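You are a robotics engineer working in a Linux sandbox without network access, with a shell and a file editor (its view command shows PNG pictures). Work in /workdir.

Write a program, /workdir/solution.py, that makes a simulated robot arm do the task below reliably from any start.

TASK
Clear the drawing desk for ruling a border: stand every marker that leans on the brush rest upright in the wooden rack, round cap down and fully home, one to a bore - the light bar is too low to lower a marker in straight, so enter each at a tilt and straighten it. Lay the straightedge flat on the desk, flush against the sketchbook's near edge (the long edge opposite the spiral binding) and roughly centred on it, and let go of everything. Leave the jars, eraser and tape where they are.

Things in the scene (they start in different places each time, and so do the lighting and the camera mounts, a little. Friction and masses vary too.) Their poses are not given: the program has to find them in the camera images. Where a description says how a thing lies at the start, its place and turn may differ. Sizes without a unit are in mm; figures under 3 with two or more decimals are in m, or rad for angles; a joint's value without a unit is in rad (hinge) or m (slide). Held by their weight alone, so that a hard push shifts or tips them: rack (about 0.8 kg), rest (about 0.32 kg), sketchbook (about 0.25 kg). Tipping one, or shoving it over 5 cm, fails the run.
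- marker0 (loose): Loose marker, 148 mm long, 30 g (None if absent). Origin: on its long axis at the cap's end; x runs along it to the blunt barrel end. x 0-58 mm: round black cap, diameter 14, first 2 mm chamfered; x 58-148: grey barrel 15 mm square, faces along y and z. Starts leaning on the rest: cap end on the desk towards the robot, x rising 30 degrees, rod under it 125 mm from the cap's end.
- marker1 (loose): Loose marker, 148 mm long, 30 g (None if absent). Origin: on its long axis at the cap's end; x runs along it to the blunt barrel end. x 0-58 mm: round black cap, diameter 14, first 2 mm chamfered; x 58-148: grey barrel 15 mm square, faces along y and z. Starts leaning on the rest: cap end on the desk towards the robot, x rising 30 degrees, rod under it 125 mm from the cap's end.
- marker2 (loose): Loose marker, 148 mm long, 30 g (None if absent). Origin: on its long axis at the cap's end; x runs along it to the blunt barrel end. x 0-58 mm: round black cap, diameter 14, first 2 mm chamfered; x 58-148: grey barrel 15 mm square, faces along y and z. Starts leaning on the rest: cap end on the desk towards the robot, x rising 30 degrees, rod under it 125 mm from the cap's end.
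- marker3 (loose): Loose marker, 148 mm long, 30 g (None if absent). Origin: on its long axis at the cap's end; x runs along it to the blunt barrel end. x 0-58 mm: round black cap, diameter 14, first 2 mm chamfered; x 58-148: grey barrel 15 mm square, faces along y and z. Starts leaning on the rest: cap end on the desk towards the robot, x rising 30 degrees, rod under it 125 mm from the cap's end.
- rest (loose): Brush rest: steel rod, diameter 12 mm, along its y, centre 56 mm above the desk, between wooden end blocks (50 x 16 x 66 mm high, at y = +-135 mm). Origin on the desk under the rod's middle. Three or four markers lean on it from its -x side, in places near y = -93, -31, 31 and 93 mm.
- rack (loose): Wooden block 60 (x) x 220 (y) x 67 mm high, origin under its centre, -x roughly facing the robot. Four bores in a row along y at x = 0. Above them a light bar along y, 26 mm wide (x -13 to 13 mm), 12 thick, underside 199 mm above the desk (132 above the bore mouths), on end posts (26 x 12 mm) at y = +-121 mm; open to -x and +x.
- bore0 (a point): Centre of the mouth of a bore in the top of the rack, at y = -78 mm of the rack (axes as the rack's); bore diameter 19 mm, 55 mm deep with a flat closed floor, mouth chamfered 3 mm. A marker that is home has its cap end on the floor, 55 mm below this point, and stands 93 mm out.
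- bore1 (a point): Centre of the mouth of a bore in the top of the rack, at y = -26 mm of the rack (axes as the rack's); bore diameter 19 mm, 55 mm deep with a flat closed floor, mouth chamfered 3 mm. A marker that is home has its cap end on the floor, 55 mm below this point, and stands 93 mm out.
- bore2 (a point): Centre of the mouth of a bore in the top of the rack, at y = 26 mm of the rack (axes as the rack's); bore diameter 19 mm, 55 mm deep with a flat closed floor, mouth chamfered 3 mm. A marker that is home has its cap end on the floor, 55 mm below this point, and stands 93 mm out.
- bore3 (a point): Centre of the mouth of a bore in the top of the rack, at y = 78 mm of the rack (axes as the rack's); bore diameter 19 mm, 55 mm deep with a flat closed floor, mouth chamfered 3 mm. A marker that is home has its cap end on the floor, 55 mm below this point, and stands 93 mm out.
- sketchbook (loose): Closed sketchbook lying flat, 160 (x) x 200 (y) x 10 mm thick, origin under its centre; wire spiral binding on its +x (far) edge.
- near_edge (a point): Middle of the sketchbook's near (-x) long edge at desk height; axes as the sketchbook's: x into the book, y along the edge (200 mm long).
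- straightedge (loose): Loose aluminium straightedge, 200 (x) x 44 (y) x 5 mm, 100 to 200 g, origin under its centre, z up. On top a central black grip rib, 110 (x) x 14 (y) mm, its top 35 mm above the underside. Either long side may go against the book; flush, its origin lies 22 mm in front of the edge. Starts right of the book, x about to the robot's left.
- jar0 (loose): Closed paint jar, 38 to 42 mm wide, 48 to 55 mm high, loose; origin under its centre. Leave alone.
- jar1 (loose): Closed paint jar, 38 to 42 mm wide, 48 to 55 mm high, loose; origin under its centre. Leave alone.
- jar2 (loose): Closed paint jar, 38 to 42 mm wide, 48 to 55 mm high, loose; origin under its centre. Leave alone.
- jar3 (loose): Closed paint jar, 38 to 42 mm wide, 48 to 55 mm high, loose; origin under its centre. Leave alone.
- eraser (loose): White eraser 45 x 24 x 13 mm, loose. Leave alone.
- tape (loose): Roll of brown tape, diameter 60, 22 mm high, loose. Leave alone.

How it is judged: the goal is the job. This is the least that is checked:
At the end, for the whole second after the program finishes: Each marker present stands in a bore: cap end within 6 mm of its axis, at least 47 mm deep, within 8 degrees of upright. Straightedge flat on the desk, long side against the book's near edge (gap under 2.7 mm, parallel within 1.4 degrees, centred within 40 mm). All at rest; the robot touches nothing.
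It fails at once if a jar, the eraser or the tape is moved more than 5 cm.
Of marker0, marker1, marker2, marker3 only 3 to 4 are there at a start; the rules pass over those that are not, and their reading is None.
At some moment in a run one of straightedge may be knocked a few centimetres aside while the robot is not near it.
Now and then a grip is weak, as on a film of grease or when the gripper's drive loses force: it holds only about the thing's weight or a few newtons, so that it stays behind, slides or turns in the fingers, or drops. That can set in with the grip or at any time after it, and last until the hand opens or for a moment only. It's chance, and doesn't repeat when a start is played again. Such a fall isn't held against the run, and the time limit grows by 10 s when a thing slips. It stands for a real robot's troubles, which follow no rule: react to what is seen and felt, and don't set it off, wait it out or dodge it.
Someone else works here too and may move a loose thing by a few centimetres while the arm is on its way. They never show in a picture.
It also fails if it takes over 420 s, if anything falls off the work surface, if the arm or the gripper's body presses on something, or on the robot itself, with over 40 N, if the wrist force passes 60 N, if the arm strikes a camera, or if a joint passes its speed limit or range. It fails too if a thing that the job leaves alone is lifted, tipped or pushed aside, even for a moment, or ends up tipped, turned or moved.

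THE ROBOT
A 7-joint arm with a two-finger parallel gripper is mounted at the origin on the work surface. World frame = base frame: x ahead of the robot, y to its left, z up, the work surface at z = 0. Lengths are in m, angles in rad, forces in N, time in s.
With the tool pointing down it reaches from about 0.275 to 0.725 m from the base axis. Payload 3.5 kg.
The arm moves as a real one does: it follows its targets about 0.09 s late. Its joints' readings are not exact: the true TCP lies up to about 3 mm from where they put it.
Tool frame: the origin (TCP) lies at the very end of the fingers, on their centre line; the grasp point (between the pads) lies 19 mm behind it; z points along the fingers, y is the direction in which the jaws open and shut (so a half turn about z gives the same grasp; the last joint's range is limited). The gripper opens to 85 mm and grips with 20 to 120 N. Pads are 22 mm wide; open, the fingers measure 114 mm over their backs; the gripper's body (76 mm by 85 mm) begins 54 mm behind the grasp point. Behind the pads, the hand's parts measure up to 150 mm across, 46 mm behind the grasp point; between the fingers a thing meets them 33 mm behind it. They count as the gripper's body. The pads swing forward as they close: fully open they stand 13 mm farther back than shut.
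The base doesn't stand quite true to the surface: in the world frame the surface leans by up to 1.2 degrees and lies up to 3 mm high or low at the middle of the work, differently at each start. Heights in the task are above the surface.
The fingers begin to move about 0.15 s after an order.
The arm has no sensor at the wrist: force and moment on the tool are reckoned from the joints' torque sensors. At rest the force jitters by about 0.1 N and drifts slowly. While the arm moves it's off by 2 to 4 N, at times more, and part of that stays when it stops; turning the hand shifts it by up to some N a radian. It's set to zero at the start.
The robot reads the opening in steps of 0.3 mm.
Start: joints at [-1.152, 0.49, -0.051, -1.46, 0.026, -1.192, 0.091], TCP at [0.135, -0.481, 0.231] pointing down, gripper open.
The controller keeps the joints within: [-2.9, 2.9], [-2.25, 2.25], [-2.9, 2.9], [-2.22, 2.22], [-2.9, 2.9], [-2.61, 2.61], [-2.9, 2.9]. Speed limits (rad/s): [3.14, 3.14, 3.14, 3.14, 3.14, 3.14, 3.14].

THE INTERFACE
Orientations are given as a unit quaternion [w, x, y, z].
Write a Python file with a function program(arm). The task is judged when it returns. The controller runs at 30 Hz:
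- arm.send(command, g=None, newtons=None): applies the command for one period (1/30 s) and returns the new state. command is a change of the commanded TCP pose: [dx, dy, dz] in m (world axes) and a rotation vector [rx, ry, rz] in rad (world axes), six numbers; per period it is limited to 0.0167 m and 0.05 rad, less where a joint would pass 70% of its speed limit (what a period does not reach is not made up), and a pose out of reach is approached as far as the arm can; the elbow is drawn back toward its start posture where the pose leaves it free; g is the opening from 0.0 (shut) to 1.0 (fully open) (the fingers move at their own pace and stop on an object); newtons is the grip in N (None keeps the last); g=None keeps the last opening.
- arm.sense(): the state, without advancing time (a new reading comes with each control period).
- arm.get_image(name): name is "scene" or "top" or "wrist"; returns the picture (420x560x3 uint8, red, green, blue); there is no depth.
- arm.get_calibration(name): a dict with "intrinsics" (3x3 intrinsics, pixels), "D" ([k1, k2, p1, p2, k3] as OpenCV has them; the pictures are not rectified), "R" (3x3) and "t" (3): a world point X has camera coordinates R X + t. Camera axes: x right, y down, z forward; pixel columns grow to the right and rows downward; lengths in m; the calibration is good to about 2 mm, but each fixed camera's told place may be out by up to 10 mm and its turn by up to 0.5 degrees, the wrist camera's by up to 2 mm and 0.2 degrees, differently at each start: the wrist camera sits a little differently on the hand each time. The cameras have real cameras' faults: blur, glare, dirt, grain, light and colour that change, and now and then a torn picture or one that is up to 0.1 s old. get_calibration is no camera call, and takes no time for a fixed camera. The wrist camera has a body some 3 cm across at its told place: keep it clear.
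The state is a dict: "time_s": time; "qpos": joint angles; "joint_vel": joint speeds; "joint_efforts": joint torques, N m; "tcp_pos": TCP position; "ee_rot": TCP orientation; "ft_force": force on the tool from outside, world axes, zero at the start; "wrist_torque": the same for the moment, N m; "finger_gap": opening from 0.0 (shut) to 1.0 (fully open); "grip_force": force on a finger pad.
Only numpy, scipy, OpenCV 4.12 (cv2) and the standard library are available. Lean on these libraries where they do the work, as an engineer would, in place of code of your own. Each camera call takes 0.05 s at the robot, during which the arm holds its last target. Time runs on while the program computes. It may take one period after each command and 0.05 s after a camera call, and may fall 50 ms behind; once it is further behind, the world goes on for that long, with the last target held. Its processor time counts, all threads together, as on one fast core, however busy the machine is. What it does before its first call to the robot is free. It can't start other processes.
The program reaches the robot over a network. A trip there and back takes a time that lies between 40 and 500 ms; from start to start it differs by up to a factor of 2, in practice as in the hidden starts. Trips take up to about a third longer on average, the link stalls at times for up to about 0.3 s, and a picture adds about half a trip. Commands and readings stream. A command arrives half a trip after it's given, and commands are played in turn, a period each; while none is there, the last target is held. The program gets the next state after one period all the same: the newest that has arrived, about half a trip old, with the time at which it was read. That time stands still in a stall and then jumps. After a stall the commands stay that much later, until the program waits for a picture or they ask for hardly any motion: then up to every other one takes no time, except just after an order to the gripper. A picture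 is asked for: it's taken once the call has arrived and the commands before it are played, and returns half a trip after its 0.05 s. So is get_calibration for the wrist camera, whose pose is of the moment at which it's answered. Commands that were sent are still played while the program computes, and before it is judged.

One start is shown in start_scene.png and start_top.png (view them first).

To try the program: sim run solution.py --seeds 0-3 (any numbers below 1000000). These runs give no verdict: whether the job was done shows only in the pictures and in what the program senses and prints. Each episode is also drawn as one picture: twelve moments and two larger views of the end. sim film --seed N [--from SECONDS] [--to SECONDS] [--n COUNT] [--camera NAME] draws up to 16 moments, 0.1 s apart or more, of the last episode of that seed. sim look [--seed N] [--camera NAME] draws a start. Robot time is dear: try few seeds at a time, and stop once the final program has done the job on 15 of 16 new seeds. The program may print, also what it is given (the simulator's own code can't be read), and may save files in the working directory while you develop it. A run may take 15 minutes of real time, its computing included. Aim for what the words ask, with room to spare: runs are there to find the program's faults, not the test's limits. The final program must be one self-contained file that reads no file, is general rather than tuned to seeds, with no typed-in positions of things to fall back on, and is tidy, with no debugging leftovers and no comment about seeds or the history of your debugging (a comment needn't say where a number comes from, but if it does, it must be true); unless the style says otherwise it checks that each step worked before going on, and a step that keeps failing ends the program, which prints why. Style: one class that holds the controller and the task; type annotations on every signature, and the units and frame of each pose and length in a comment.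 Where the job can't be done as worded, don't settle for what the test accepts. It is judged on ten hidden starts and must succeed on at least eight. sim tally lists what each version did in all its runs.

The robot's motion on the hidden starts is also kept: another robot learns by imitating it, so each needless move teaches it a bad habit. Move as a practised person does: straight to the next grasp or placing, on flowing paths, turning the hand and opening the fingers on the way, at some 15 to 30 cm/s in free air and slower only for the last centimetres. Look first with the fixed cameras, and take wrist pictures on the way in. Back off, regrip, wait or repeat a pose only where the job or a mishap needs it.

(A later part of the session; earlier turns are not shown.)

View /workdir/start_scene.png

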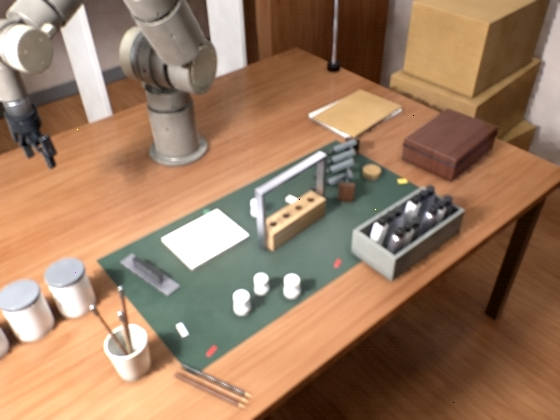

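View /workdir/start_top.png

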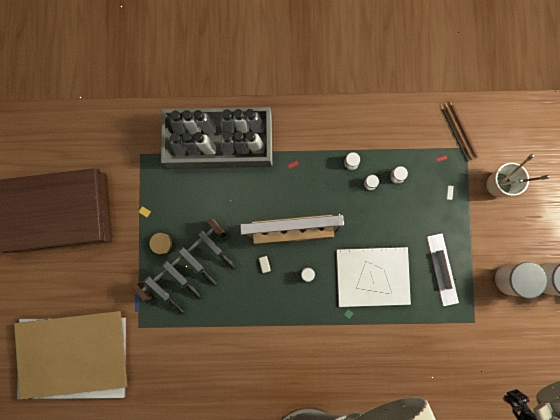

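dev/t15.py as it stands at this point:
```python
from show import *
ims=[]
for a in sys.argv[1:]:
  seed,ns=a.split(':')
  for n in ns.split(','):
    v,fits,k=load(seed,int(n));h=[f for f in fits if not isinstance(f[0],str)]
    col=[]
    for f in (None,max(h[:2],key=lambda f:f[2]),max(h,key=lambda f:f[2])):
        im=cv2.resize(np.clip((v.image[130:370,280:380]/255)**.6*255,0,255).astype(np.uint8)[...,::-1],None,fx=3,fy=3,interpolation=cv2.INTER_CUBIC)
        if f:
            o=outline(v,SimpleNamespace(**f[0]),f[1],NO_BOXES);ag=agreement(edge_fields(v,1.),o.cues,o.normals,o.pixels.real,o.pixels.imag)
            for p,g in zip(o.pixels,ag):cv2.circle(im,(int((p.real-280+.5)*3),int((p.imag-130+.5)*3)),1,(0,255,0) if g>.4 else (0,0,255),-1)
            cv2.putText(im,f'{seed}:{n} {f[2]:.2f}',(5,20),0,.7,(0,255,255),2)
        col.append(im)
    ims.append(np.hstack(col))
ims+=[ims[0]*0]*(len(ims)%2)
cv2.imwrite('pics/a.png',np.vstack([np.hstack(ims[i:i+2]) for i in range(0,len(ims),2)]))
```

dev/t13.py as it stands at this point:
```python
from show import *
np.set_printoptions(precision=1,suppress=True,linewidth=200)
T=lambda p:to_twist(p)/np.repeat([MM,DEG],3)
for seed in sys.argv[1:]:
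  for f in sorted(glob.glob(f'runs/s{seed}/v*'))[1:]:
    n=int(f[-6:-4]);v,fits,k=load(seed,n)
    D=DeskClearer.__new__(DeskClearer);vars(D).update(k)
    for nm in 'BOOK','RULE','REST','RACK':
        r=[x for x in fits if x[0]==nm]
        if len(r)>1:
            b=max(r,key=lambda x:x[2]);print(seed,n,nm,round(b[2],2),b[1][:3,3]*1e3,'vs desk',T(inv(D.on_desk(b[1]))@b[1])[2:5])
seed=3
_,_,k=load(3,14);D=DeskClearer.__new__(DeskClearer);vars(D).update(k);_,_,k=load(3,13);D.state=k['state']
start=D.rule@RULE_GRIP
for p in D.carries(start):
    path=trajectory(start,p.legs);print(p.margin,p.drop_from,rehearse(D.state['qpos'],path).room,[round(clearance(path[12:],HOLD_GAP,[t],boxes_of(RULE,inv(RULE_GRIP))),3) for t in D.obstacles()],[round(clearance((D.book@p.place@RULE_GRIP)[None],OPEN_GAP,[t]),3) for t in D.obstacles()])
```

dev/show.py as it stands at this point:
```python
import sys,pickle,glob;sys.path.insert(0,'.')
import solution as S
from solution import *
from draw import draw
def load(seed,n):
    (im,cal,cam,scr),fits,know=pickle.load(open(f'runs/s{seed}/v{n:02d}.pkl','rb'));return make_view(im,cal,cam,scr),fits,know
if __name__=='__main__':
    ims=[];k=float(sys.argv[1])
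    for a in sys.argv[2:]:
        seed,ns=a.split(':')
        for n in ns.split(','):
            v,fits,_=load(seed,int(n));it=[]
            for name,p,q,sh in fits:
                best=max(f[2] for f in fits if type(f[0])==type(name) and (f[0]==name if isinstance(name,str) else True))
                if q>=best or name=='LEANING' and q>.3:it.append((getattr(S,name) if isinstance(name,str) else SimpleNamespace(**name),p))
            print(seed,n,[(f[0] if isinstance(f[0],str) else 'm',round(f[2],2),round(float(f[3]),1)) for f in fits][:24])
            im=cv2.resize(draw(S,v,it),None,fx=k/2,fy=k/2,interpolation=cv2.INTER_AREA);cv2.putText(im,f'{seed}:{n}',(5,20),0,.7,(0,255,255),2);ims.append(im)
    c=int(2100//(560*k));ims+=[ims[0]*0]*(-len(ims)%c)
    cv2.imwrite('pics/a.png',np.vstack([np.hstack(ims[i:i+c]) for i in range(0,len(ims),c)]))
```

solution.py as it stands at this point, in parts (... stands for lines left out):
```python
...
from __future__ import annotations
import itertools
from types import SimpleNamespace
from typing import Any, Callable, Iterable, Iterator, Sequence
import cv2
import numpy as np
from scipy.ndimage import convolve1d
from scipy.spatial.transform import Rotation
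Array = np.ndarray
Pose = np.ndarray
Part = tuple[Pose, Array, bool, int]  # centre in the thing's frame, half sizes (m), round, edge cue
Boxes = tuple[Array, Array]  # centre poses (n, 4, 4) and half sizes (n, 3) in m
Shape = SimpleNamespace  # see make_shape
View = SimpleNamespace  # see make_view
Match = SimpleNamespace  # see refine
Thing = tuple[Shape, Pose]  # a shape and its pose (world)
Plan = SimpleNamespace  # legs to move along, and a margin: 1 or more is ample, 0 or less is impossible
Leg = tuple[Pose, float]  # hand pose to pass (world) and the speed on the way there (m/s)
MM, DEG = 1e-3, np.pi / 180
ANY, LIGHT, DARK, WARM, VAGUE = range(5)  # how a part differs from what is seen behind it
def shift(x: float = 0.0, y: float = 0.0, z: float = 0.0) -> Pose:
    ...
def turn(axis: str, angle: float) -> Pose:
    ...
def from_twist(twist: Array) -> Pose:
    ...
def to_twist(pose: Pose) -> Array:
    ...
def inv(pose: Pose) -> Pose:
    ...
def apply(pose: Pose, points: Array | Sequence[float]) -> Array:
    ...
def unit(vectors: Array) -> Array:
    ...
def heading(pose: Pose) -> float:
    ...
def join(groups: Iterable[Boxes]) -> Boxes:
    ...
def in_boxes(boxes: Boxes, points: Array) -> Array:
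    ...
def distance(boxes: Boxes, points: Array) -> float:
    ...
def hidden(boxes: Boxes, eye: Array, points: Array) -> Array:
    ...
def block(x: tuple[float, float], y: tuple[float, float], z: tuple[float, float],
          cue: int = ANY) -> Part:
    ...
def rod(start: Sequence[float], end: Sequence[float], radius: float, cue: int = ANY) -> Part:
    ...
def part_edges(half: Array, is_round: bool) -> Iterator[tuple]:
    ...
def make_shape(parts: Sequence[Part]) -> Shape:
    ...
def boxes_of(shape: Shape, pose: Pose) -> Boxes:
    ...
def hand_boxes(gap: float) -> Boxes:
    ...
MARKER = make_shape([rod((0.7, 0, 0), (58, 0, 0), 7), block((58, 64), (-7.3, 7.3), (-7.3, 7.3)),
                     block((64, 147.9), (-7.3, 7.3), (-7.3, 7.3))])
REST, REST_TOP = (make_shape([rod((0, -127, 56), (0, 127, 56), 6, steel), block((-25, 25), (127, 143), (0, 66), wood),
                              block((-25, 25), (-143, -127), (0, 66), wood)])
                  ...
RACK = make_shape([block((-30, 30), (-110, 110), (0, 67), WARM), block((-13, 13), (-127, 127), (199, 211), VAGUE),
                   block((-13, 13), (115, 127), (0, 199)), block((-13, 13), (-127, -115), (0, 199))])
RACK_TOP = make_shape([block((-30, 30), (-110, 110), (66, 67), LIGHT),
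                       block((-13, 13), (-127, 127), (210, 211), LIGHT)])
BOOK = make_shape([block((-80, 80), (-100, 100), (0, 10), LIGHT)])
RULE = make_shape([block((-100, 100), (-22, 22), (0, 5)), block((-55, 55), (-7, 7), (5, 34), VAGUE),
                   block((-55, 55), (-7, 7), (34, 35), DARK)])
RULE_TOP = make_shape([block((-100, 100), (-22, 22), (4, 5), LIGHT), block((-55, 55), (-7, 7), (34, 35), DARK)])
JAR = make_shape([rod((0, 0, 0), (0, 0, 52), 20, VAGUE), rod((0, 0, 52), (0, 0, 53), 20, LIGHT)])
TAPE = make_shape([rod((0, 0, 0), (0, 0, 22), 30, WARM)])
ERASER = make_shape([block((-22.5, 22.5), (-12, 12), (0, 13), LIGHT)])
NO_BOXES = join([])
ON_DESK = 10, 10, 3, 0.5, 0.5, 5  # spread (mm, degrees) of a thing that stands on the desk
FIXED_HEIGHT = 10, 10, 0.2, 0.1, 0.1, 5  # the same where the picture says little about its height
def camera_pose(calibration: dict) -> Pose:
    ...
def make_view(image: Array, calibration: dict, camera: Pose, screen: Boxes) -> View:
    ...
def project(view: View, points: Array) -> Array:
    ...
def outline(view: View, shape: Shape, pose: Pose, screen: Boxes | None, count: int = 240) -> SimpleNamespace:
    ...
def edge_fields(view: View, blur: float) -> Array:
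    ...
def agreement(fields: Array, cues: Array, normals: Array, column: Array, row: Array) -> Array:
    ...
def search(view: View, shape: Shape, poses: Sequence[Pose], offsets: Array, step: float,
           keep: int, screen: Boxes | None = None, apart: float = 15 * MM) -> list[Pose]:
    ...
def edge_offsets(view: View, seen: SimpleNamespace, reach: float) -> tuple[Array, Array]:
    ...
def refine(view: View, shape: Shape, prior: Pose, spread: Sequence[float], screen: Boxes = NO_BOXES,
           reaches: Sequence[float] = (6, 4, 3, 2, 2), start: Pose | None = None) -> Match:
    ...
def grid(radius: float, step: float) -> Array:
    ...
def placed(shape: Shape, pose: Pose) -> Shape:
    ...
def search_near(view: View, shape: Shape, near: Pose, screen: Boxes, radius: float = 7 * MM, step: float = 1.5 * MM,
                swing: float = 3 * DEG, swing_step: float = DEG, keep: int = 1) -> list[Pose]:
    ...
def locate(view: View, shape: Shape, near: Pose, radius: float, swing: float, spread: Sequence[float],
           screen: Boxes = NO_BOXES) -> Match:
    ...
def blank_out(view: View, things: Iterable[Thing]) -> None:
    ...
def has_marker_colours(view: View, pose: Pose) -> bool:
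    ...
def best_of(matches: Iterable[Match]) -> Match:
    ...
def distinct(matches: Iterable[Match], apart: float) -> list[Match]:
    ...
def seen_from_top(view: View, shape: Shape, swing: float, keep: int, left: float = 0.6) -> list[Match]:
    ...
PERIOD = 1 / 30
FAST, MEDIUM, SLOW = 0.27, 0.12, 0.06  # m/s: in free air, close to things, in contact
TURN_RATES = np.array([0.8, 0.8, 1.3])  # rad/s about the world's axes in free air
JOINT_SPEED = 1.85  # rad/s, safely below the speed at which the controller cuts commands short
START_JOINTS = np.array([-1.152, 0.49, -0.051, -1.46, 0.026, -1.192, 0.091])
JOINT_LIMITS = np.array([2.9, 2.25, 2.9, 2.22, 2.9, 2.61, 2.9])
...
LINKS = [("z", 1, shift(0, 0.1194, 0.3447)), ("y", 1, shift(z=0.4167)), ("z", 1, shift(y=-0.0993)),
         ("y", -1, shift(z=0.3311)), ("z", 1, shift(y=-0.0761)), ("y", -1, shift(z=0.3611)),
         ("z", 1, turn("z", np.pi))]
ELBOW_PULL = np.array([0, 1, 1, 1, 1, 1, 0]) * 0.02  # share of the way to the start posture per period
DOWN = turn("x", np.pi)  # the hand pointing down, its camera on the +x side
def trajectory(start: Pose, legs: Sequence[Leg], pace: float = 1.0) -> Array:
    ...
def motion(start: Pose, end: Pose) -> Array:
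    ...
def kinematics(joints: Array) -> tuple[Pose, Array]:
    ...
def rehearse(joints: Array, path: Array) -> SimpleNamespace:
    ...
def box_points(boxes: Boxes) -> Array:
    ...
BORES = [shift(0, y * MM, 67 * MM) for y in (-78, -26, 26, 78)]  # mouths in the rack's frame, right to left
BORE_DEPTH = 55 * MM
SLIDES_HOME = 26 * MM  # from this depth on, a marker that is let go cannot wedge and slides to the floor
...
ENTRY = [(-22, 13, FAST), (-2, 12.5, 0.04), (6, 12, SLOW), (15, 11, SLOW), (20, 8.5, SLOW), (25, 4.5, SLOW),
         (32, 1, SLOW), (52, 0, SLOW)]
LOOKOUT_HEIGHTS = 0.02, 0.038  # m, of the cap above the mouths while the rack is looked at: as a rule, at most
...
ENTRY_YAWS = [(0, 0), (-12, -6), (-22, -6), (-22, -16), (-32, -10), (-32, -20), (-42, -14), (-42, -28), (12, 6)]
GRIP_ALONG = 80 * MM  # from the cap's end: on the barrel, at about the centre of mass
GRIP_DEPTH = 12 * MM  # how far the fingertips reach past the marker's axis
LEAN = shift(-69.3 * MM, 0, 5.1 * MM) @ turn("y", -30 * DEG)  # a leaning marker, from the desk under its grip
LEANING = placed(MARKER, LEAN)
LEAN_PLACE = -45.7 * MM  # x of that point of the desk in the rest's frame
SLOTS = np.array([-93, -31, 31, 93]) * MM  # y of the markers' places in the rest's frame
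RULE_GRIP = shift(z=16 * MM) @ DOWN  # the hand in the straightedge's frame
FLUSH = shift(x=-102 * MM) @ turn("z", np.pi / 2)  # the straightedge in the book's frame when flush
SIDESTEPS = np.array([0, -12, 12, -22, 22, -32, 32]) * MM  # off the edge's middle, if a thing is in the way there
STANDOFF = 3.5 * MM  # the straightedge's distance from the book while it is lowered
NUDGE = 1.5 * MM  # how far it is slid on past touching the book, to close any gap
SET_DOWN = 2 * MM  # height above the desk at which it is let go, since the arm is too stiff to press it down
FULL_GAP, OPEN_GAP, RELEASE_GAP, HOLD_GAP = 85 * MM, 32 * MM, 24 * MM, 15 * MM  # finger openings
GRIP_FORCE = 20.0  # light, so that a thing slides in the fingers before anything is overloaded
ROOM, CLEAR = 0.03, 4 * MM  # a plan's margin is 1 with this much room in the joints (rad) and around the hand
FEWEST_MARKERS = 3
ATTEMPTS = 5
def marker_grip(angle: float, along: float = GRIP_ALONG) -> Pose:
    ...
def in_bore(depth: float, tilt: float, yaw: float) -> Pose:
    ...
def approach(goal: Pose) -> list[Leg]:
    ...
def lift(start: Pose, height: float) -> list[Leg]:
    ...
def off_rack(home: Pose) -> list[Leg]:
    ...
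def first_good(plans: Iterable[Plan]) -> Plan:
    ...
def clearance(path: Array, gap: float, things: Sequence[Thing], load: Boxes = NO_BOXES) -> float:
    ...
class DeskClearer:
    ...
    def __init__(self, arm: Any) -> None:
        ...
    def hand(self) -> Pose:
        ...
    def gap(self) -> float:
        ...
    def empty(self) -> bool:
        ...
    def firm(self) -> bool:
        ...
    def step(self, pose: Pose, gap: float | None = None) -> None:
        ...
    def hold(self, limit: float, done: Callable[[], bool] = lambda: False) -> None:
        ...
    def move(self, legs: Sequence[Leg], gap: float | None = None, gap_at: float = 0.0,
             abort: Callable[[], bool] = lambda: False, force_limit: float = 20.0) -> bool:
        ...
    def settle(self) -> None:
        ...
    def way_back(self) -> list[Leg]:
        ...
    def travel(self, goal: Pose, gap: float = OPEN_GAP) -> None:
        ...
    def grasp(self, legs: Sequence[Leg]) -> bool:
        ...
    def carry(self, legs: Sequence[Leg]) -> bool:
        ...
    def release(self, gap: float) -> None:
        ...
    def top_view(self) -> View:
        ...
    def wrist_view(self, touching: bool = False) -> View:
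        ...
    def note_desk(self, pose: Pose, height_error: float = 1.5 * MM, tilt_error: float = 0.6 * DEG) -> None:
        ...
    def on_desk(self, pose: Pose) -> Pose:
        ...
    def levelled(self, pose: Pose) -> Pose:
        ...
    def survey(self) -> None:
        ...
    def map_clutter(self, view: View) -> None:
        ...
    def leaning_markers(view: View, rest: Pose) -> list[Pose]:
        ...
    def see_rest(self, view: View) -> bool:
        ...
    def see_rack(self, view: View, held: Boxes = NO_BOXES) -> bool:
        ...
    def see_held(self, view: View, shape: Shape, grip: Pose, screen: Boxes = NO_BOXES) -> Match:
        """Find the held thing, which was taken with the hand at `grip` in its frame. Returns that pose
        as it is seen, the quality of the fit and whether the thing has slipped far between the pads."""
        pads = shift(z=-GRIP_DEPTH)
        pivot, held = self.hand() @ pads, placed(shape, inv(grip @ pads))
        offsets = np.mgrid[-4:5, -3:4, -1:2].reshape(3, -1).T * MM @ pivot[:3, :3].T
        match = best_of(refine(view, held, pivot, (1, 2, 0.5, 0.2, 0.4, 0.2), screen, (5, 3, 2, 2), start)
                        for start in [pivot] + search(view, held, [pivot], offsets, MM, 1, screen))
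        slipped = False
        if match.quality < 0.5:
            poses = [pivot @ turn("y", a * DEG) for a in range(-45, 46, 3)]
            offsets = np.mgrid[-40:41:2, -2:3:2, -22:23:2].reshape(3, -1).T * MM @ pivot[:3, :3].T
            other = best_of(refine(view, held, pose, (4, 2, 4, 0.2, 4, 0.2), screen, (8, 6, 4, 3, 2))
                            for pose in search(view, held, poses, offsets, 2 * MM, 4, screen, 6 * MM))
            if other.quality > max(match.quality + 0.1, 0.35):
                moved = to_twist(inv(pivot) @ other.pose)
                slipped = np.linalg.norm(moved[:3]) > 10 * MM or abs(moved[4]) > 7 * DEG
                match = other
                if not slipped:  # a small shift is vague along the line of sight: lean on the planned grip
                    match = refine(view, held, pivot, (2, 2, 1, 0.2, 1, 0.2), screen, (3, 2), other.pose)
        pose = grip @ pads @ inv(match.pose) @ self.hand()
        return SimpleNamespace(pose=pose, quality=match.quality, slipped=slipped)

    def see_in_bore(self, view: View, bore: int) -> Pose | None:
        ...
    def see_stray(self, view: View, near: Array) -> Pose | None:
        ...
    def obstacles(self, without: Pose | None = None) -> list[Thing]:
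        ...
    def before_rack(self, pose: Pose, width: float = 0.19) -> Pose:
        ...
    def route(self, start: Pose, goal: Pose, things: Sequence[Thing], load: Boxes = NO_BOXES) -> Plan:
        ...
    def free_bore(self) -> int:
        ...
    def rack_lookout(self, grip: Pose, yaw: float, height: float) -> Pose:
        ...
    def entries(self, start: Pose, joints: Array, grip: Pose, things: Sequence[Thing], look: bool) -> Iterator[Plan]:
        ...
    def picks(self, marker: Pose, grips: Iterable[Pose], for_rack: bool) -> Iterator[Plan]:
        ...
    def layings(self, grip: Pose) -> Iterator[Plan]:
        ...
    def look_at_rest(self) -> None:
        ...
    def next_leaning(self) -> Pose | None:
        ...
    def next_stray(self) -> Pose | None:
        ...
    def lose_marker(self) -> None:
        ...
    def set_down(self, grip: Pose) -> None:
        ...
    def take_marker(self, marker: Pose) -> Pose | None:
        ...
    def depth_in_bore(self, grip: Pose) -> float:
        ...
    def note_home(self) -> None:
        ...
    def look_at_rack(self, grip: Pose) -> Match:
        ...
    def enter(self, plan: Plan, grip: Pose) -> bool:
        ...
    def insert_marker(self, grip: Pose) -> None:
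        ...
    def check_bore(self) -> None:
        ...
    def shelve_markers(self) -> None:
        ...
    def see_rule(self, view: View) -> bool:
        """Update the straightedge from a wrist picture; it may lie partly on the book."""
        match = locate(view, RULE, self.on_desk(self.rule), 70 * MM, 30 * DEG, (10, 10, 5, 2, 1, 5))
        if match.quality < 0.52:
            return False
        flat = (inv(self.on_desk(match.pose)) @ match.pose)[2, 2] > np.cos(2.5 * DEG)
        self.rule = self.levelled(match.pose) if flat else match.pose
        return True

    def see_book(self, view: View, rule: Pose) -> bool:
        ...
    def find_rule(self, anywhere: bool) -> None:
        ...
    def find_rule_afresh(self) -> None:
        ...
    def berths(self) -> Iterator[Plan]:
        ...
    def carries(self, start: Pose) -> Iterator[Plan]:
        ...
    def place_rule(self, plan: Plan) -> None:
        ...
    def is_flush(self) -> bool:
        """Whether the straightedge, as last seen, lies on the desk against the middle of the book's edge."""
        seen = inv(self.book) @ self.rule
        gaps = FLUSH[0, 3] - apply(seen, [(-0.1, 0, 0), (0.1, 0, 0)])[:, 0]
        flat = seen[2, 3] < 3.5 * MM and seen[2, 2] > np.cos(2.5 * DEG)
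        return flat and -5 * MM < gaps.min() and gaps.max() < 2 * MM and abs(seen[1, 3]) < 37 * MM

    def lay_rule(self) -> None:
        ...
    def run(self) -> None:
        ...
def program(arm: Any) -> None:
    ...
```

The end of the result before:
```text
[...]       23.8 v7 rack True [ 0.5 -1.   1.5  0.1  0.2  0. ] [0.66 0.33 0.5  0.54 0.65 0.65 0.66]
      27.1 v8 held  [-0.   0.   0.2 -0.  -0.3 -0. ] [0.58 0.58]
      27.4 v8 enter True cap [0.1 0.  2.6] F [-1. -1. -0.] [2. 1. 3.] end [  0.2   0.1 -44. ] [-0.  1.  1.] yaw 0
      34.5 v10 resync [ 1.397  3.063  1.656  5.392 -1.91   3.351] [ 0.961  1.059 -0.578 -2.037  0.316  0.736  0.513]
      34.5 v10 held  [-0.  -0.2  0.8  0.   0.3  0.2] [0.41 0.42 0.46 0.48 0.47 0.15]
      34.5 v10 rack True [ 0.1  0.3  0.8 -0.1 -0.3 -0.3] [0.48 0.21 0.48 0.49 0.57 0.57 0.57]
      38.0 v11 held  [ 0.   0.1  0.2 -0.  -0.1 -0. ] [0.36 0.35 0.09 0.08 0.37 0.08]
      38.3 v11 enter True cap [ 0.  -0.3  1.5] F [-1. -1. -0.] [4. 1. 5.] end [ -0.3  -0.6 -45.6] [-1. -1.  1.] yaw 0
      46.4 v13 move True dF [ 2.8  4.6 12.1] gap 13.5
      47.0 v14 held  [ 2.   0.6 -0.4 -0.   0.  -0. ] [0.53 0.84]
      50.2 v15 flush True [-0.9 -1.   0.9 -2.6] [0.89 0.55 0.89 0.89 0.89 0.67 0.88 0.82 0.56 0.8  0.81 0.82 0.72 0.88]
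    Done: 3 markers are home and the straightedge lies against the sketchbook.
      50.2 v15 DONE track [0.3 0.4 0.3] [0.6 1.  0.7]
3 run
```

```bash
cd /workdir && export OMP_NUM_THREADS=1 OPENBLAS_NUM_THREADS=1; python3 dev/t15.py 100:4,6 102:10,11 101:7 102:4; python3 dev/t13.py 100 | head -3; grep -A6 "seed 100" dev/last.log | grep -E "leaning|grasp"
```

View /workdir/pics/a.png

```text
100 2 REST 0.47 [504.6 334.4   1.3] vs desk [ 1.3 -0.3  0.3]
100 4 RACK 0.73 [675.7 163.7   1.4] vs desk [ 0.  -0.2  0.3]
100 6 RACK 0.71 [676.8 164.    2.6] vs desk [ 1.4 -0.3 -0. ]
       8.6 v3 leaning [-0.6 -0.6  0.4 -0.  -0.  -0. ] [0.56 0.56 0.56]
      10.2 v3 grasp True gap 14.4 N 26 pitch 0 w 4 n 4
```

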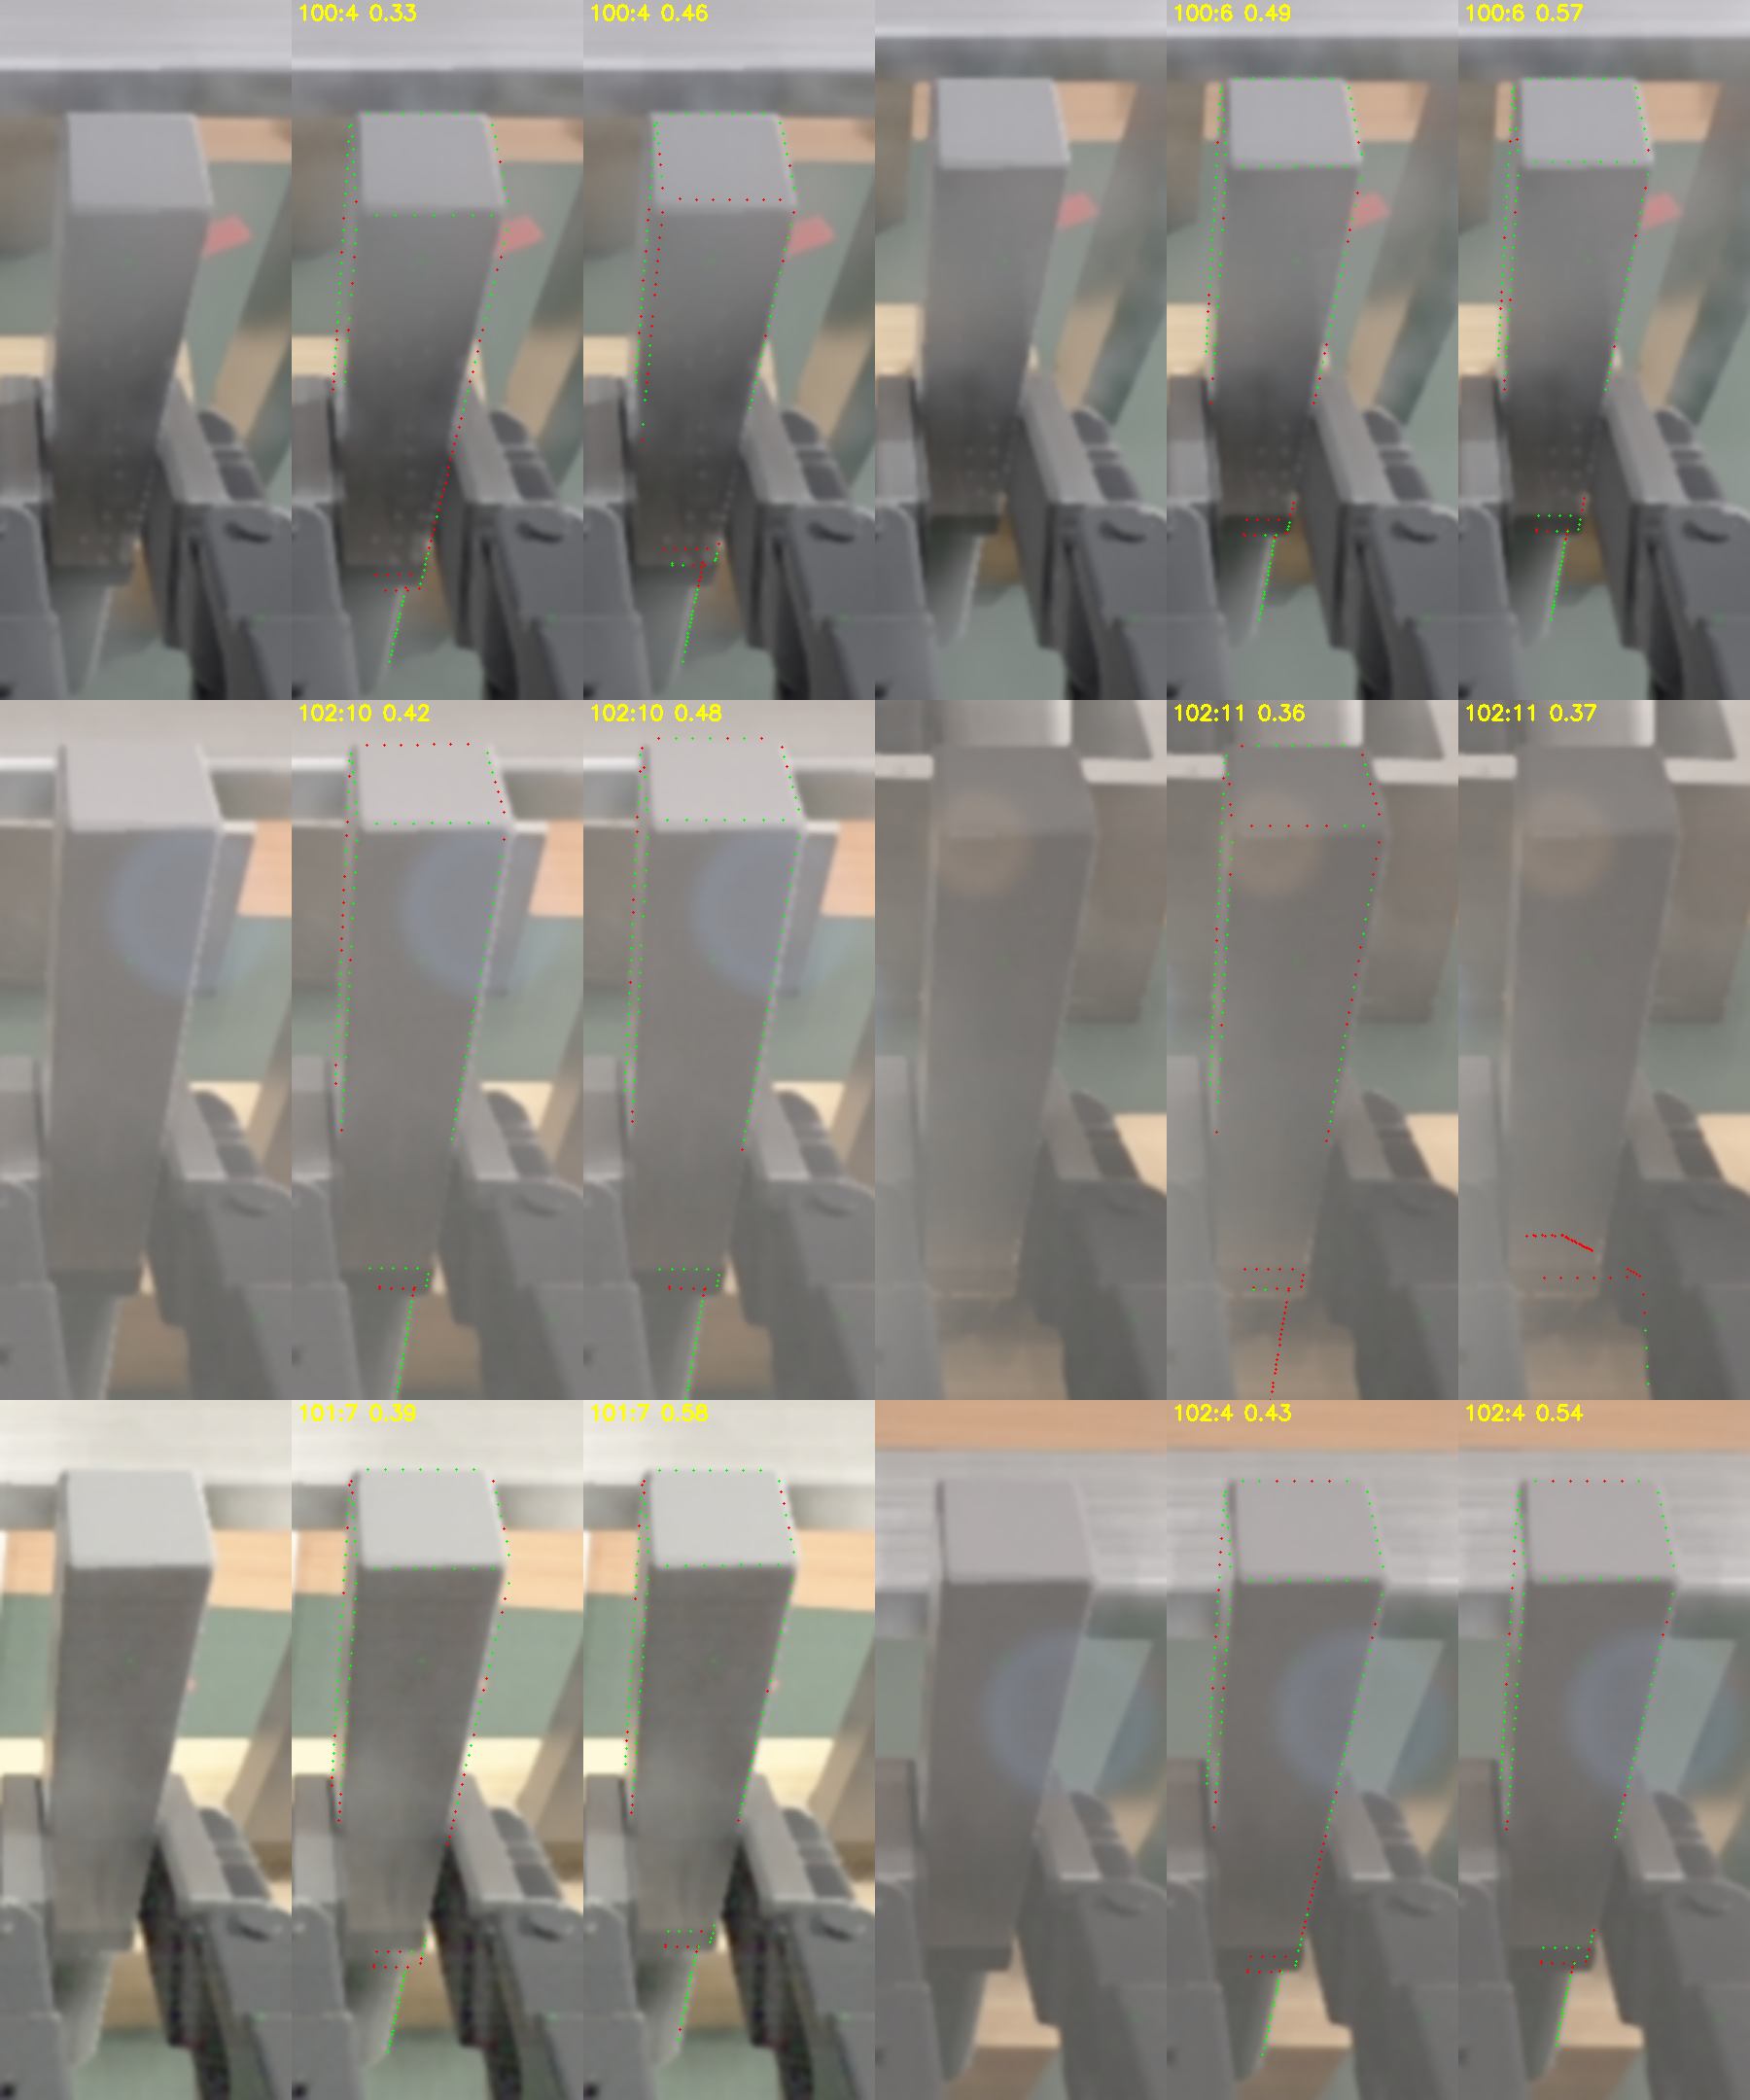

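```bash
cd /workdir && export OMP_NUM_THREADS=1 OPENBLAS_NUM_THREADS=1; cat > dev/e40.py <<'E'
exec(open('dev/ed.py').read())
between("            other = best_of(refine(view, held, pose, (4, 2, 4","        pose = grip @ pads @ inv(match.pose)",'''            others = [refine(view, held, pose, (4, 2, 4, 0.2, 4, 0.2), screen, (8, 6, 4, 3, 2))
                      for pose in search(view, held, poses, offsets, 2 * MM, 4, screen, 6 * MM)]
            other = best_of([match] + [m for m in others if m.share > 0.5 * match.share])
            if other.quality > max(match.quality + 0.1, 0.35):
                moved = to_twist(inv(pivot) @ other.pose)
                seen, expected = (project(view, apply(m.pose, held.points)) for m in (other, match))
                if np.linalg.norm(moved[:3]) < 10 * MM and abs(moved[4]) < 7 * DEG:
                    match = refine(view, held, pivot, (2, 2, 1, 0.2, 1, 0.2), screen, (3, 2), other.pose)
                elif np.abs(seen - expected).max() > 12 or match.quality < 0.25:  # px
                    match, slipped = other, True  # else they differ only along the line of sight, where fits are vague
''')
rep('''                elif np.abs(seen - expected).max() > 12 or match.quality < 0.25:  # px
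                    match, slipped = other, True  # else they differ only along the line of sight, where fits are vague
''','''                elif np.abs(seen - expected).max() > 12 or match.quality < 0.25:
                    # Fits within 12 px of each other differ only along the line of sight, where both are vague.
                    match, slipped = other, True
''')
rep('''        flat = (inv(self.on_desk(match.pose)) @ match.pose)[2, 2] > np.cos(2.5 * DEG)
        self.rule = self.levelled(match.pose) if flat else match.pose''','''        slopes = (inv(self.on_desk(match.pose)) @ match.pose)[2, :2]  # along it and across it
        self.rule = self.levelled(match.pose) if np.all(np.abs(slopes) < (2.5 * DEG, 5 * DEG)) else match.pose''')
rep("seen[2, 3] < 3.5 * MM and seen[2, 2] > np.cos(2.5 * DEG)","seen[2, 3] < 5 * MM and seen[2, 2] > np.cos(2 * DEG)")
save()
E
python3 dev/e40.py; cat > dev/t22.py <<'E'
from show import *
np.set_printoptions(precision=1,suppress=True,linewidth=220)
T=lambda p:to_twist(p)/np.repeat([MM,DEG],3)
for d in sorted(glob.glob('runs/s*')):
  seed=d[6:];fs=sorted(glob.glob(d+'/v*'))
  for f in fs[1:]:
    n=int(f[-6:-4])
    try:v,fits,k=load(seed,n)
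    except Exception:continue
    D=DeskClearer.__new__(DeskClearer);vars(D).update(k)
    r=[x for x in fits if x[0]=='RULE']
    if r and f==fs[-1]:
        b=max(r,key=lambda x:x[2]);print(seed,n,'rule',round(b[2],2),T(inv(D.on_desk(b[1]))@b[1])[2:5])
    h=[x for x in fits if not isinstance(x[0],str)]
    if 2<len(h)<8 and len(h[0][0]['frames'])==3 and abs(h[0][0]['halves'][0][1]-.007)<1e-4 and h[0][3]>.3 and not any(x[0] in('TAPE',) for x in fits):
        m=max(h[:2],key=lambda x:x[2]);o=max(h[2:6],key=lambda x:x[2]);P=h[0][0]['points']
        mv=T(inv(m[1])@o[1])
        if o[2]>m[2]+.1 and (np.linalg.norm(mv[:3])>8 or abs(mv[4])>6):print(seed,n,'held',round(m[2],2),round(o[2],2),'share',round(o[3]/m[3],1),mv,round(np.abs(project(v,apply(m[1],P))-project(v,apply(o[1],P))).max(),1))
E
python3 dev/t22.py
```

```text
0 7 held 0.49 0.64 share 0.9 [  2.3  -3.2 -10.2   0.1   0.5   0.2] 12.0
0 12 held 0.47 0.58 share 0.9 [-7.7  0.4  8.7  0.   2.6 -0.1] 24.9
0 17 rule 0.82 [ 0.4  0.8 -0.5]
1 14 rule 0.42 [-0.1  0.   0. ]
10 15 rule 0.94 [-0.8  0.1 -0.1]
100 4 held 0.33 0.46 share 0.9 [-4.   2.4 12.7  0.1 -1.8  0.1] 10.5
100 20 rule 0.85 [ 0.2 -1.4 -0.4]
101 18 rule 0.82 [-0.1 -2.1 -0.1]
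102 15 rule 0.89 [-0.7 -0.3  0.1]
11 18 rule 0.82 [-1.1 -1.1 -0.2]
12 18 rule 0.81 [-0.2 -0.6 -0.4]
13 18 rule 0.89 [ 0.9 -0.1 -0.1]
14 9 held -0.05 0.38 share 0.4 [-36.7   1.7  23.4  -0.   31.7  -0. ] 187.6
14 10 held -0.01 0.39 share 0.4 [-39.5   2.2  21.2  -0.   29.9  -0. ] 195.3
14 11 held -0.01 0.32 share 0.6 [-29.6  -2.1   7.9  -0.   28.1  -0. ] 197.7
14 12 held -0.04 0.4 share 0.4 [-25.    1.    6.7  -0.   28.5  -0. ] 188.9
15 4 held 0.06 0.46 share 1.4 [-3.  -3.7 12.2 -0.  29.4 -0. ] 115.6
15 26 rule 0.85 [-0.1 -1.  -0.4]
16 8 held 0.35 0.63 share 0.9 [-8.3  1.6 14.5 -0.1  4.3 -0. ] 21.3
16 9 held 0.28 0.59 share 0.9 [-10.8  -1.3   1.8  -0.    1.2  -0.1] 34.9
16 15 held 0.49 0.7 share 0.9 [-3.9  2.   7.8  0.  -3.4  0. ] 7.7
16 30 rule 0.83 [-0.3  0.1  0.1]
17 9 held 0.15 0.59 share 0.9 [-6.3  1.2 15.3  0.1 -8.8  0.1] 14.1
17 15 held 0.31 0.52 share 0.9 [-6.5  0.6 13.7  0.   2.3 -0. ] 16.9
17 24 rule 0.86 [ 0.3 -1.6 -0.3]
2 18 rule 0.82 [ 1.6 -0.8 -0.3]
3 21 rule 0.93 [-1.4  0.4 -0.3]
4 15 rule 0.9 [0.9 0.  0.3]
5 20 rule 0.87 [-2.   0.1  0. ]
6 8 held 0.38 0.55 share 1.0 [  9.3  -2.1 -12.2   0.   -0.4  -0. ] 31.4
6 18 rule 0.91 [0.6 0.3 0.1]
7 15 rule 0.95 [-0.   0.5  0.1]
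8 21 rule 0.85 [-0.1 -1.  -0.2]
9 17 rule 0.88 [ 0.9 -0.6 -0.3]
```

```bash
cd /workdir && sed -i 's/m.share > 0.5 \* match.share/m.share > 0.35 * match.share/' solution.py && awk 'length>120{print NR": "length}' solution.py; md5sum solution.py; sim run solution.py --seeds 200-203 | tee dev/final.log | grep -v drawn; cat > dev/ends.py <<'E'
import sys,glob,cv2,numpy as np
ims=[]
for s in sys.argv[1:]:
    im=cv2.imread(sorted(glob.glob(f'pics/film_*_{s}.png'))[-1]);sc=cv2.resize(im[500:640,960:1160],(643,450),interpolation=cv2.INTER_CUBIC)
    r=np.hstack([sc,im[675:]]);cv2.putText(r,s,(8,30),0,1,(0,255,255),2);ims.append(r)
cv2.imwrite('pics/a.png',np.vstack(ims))
E
python3 dev/ends.py 200 201 202 203
```

View /workdir/pics/a.png

```text
20a46f0edc54b533ff72a33ad4ad8ae3  solution.py
seed 200: ran (54.3 s, 4.2 s of it while the program computed)
  peaks (forces smoothed over 0.04 s; joint_speed as a share of its limit): {'wrist_N': 8.11, 'joint_speed': 0.58}
  printed:
    The grip has gone weak; taking hold again.
    Done: 3 markers are home and the straightedge lies against the sketchbook.
seed 201: ran (54.32 s, 4.38 s of it while the program computed)
  peaks (forces smoothed over 0.04 s; joint_speed as a share of its limit): {'wrist_N': 4.95, 'joint_speed': 0.59}; upsets: ['straightedge knocked at 42.3 s']
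  printed:
    The grip has gone weak; taking hold again.
    Done: 3 markers are home and the straightedge lies against the sketchbook.
seed 202: ran (49.9 s, 4.09 s of it while the program computed)
  peaks (forces smoothed over 0.04 s; joint_speed as a share of its limit): {'wrist_N': 6.86, 'joint_speed': 0.56}; upsets: ['straightedge knocked at 21.2 s']
  printed:
    Done: 3 markers are home and the straightedge lies against the sketchbook.
seed 203: ran (62.85 s, 4.83 s of it while the program computed)
  peaks (forces smoothed over 0.04 s; joint_speed as a share of its limit): {'wrist_N': 6.19, 'joint_speed': 0.56}; upsets: ['rack was moved 23 mm at 12.1 s', 'straightedge knocked at 25.6 s']
  printed:
    Done: 4 markers are home and the straightedge lies against the sketchbook.
4 run
```

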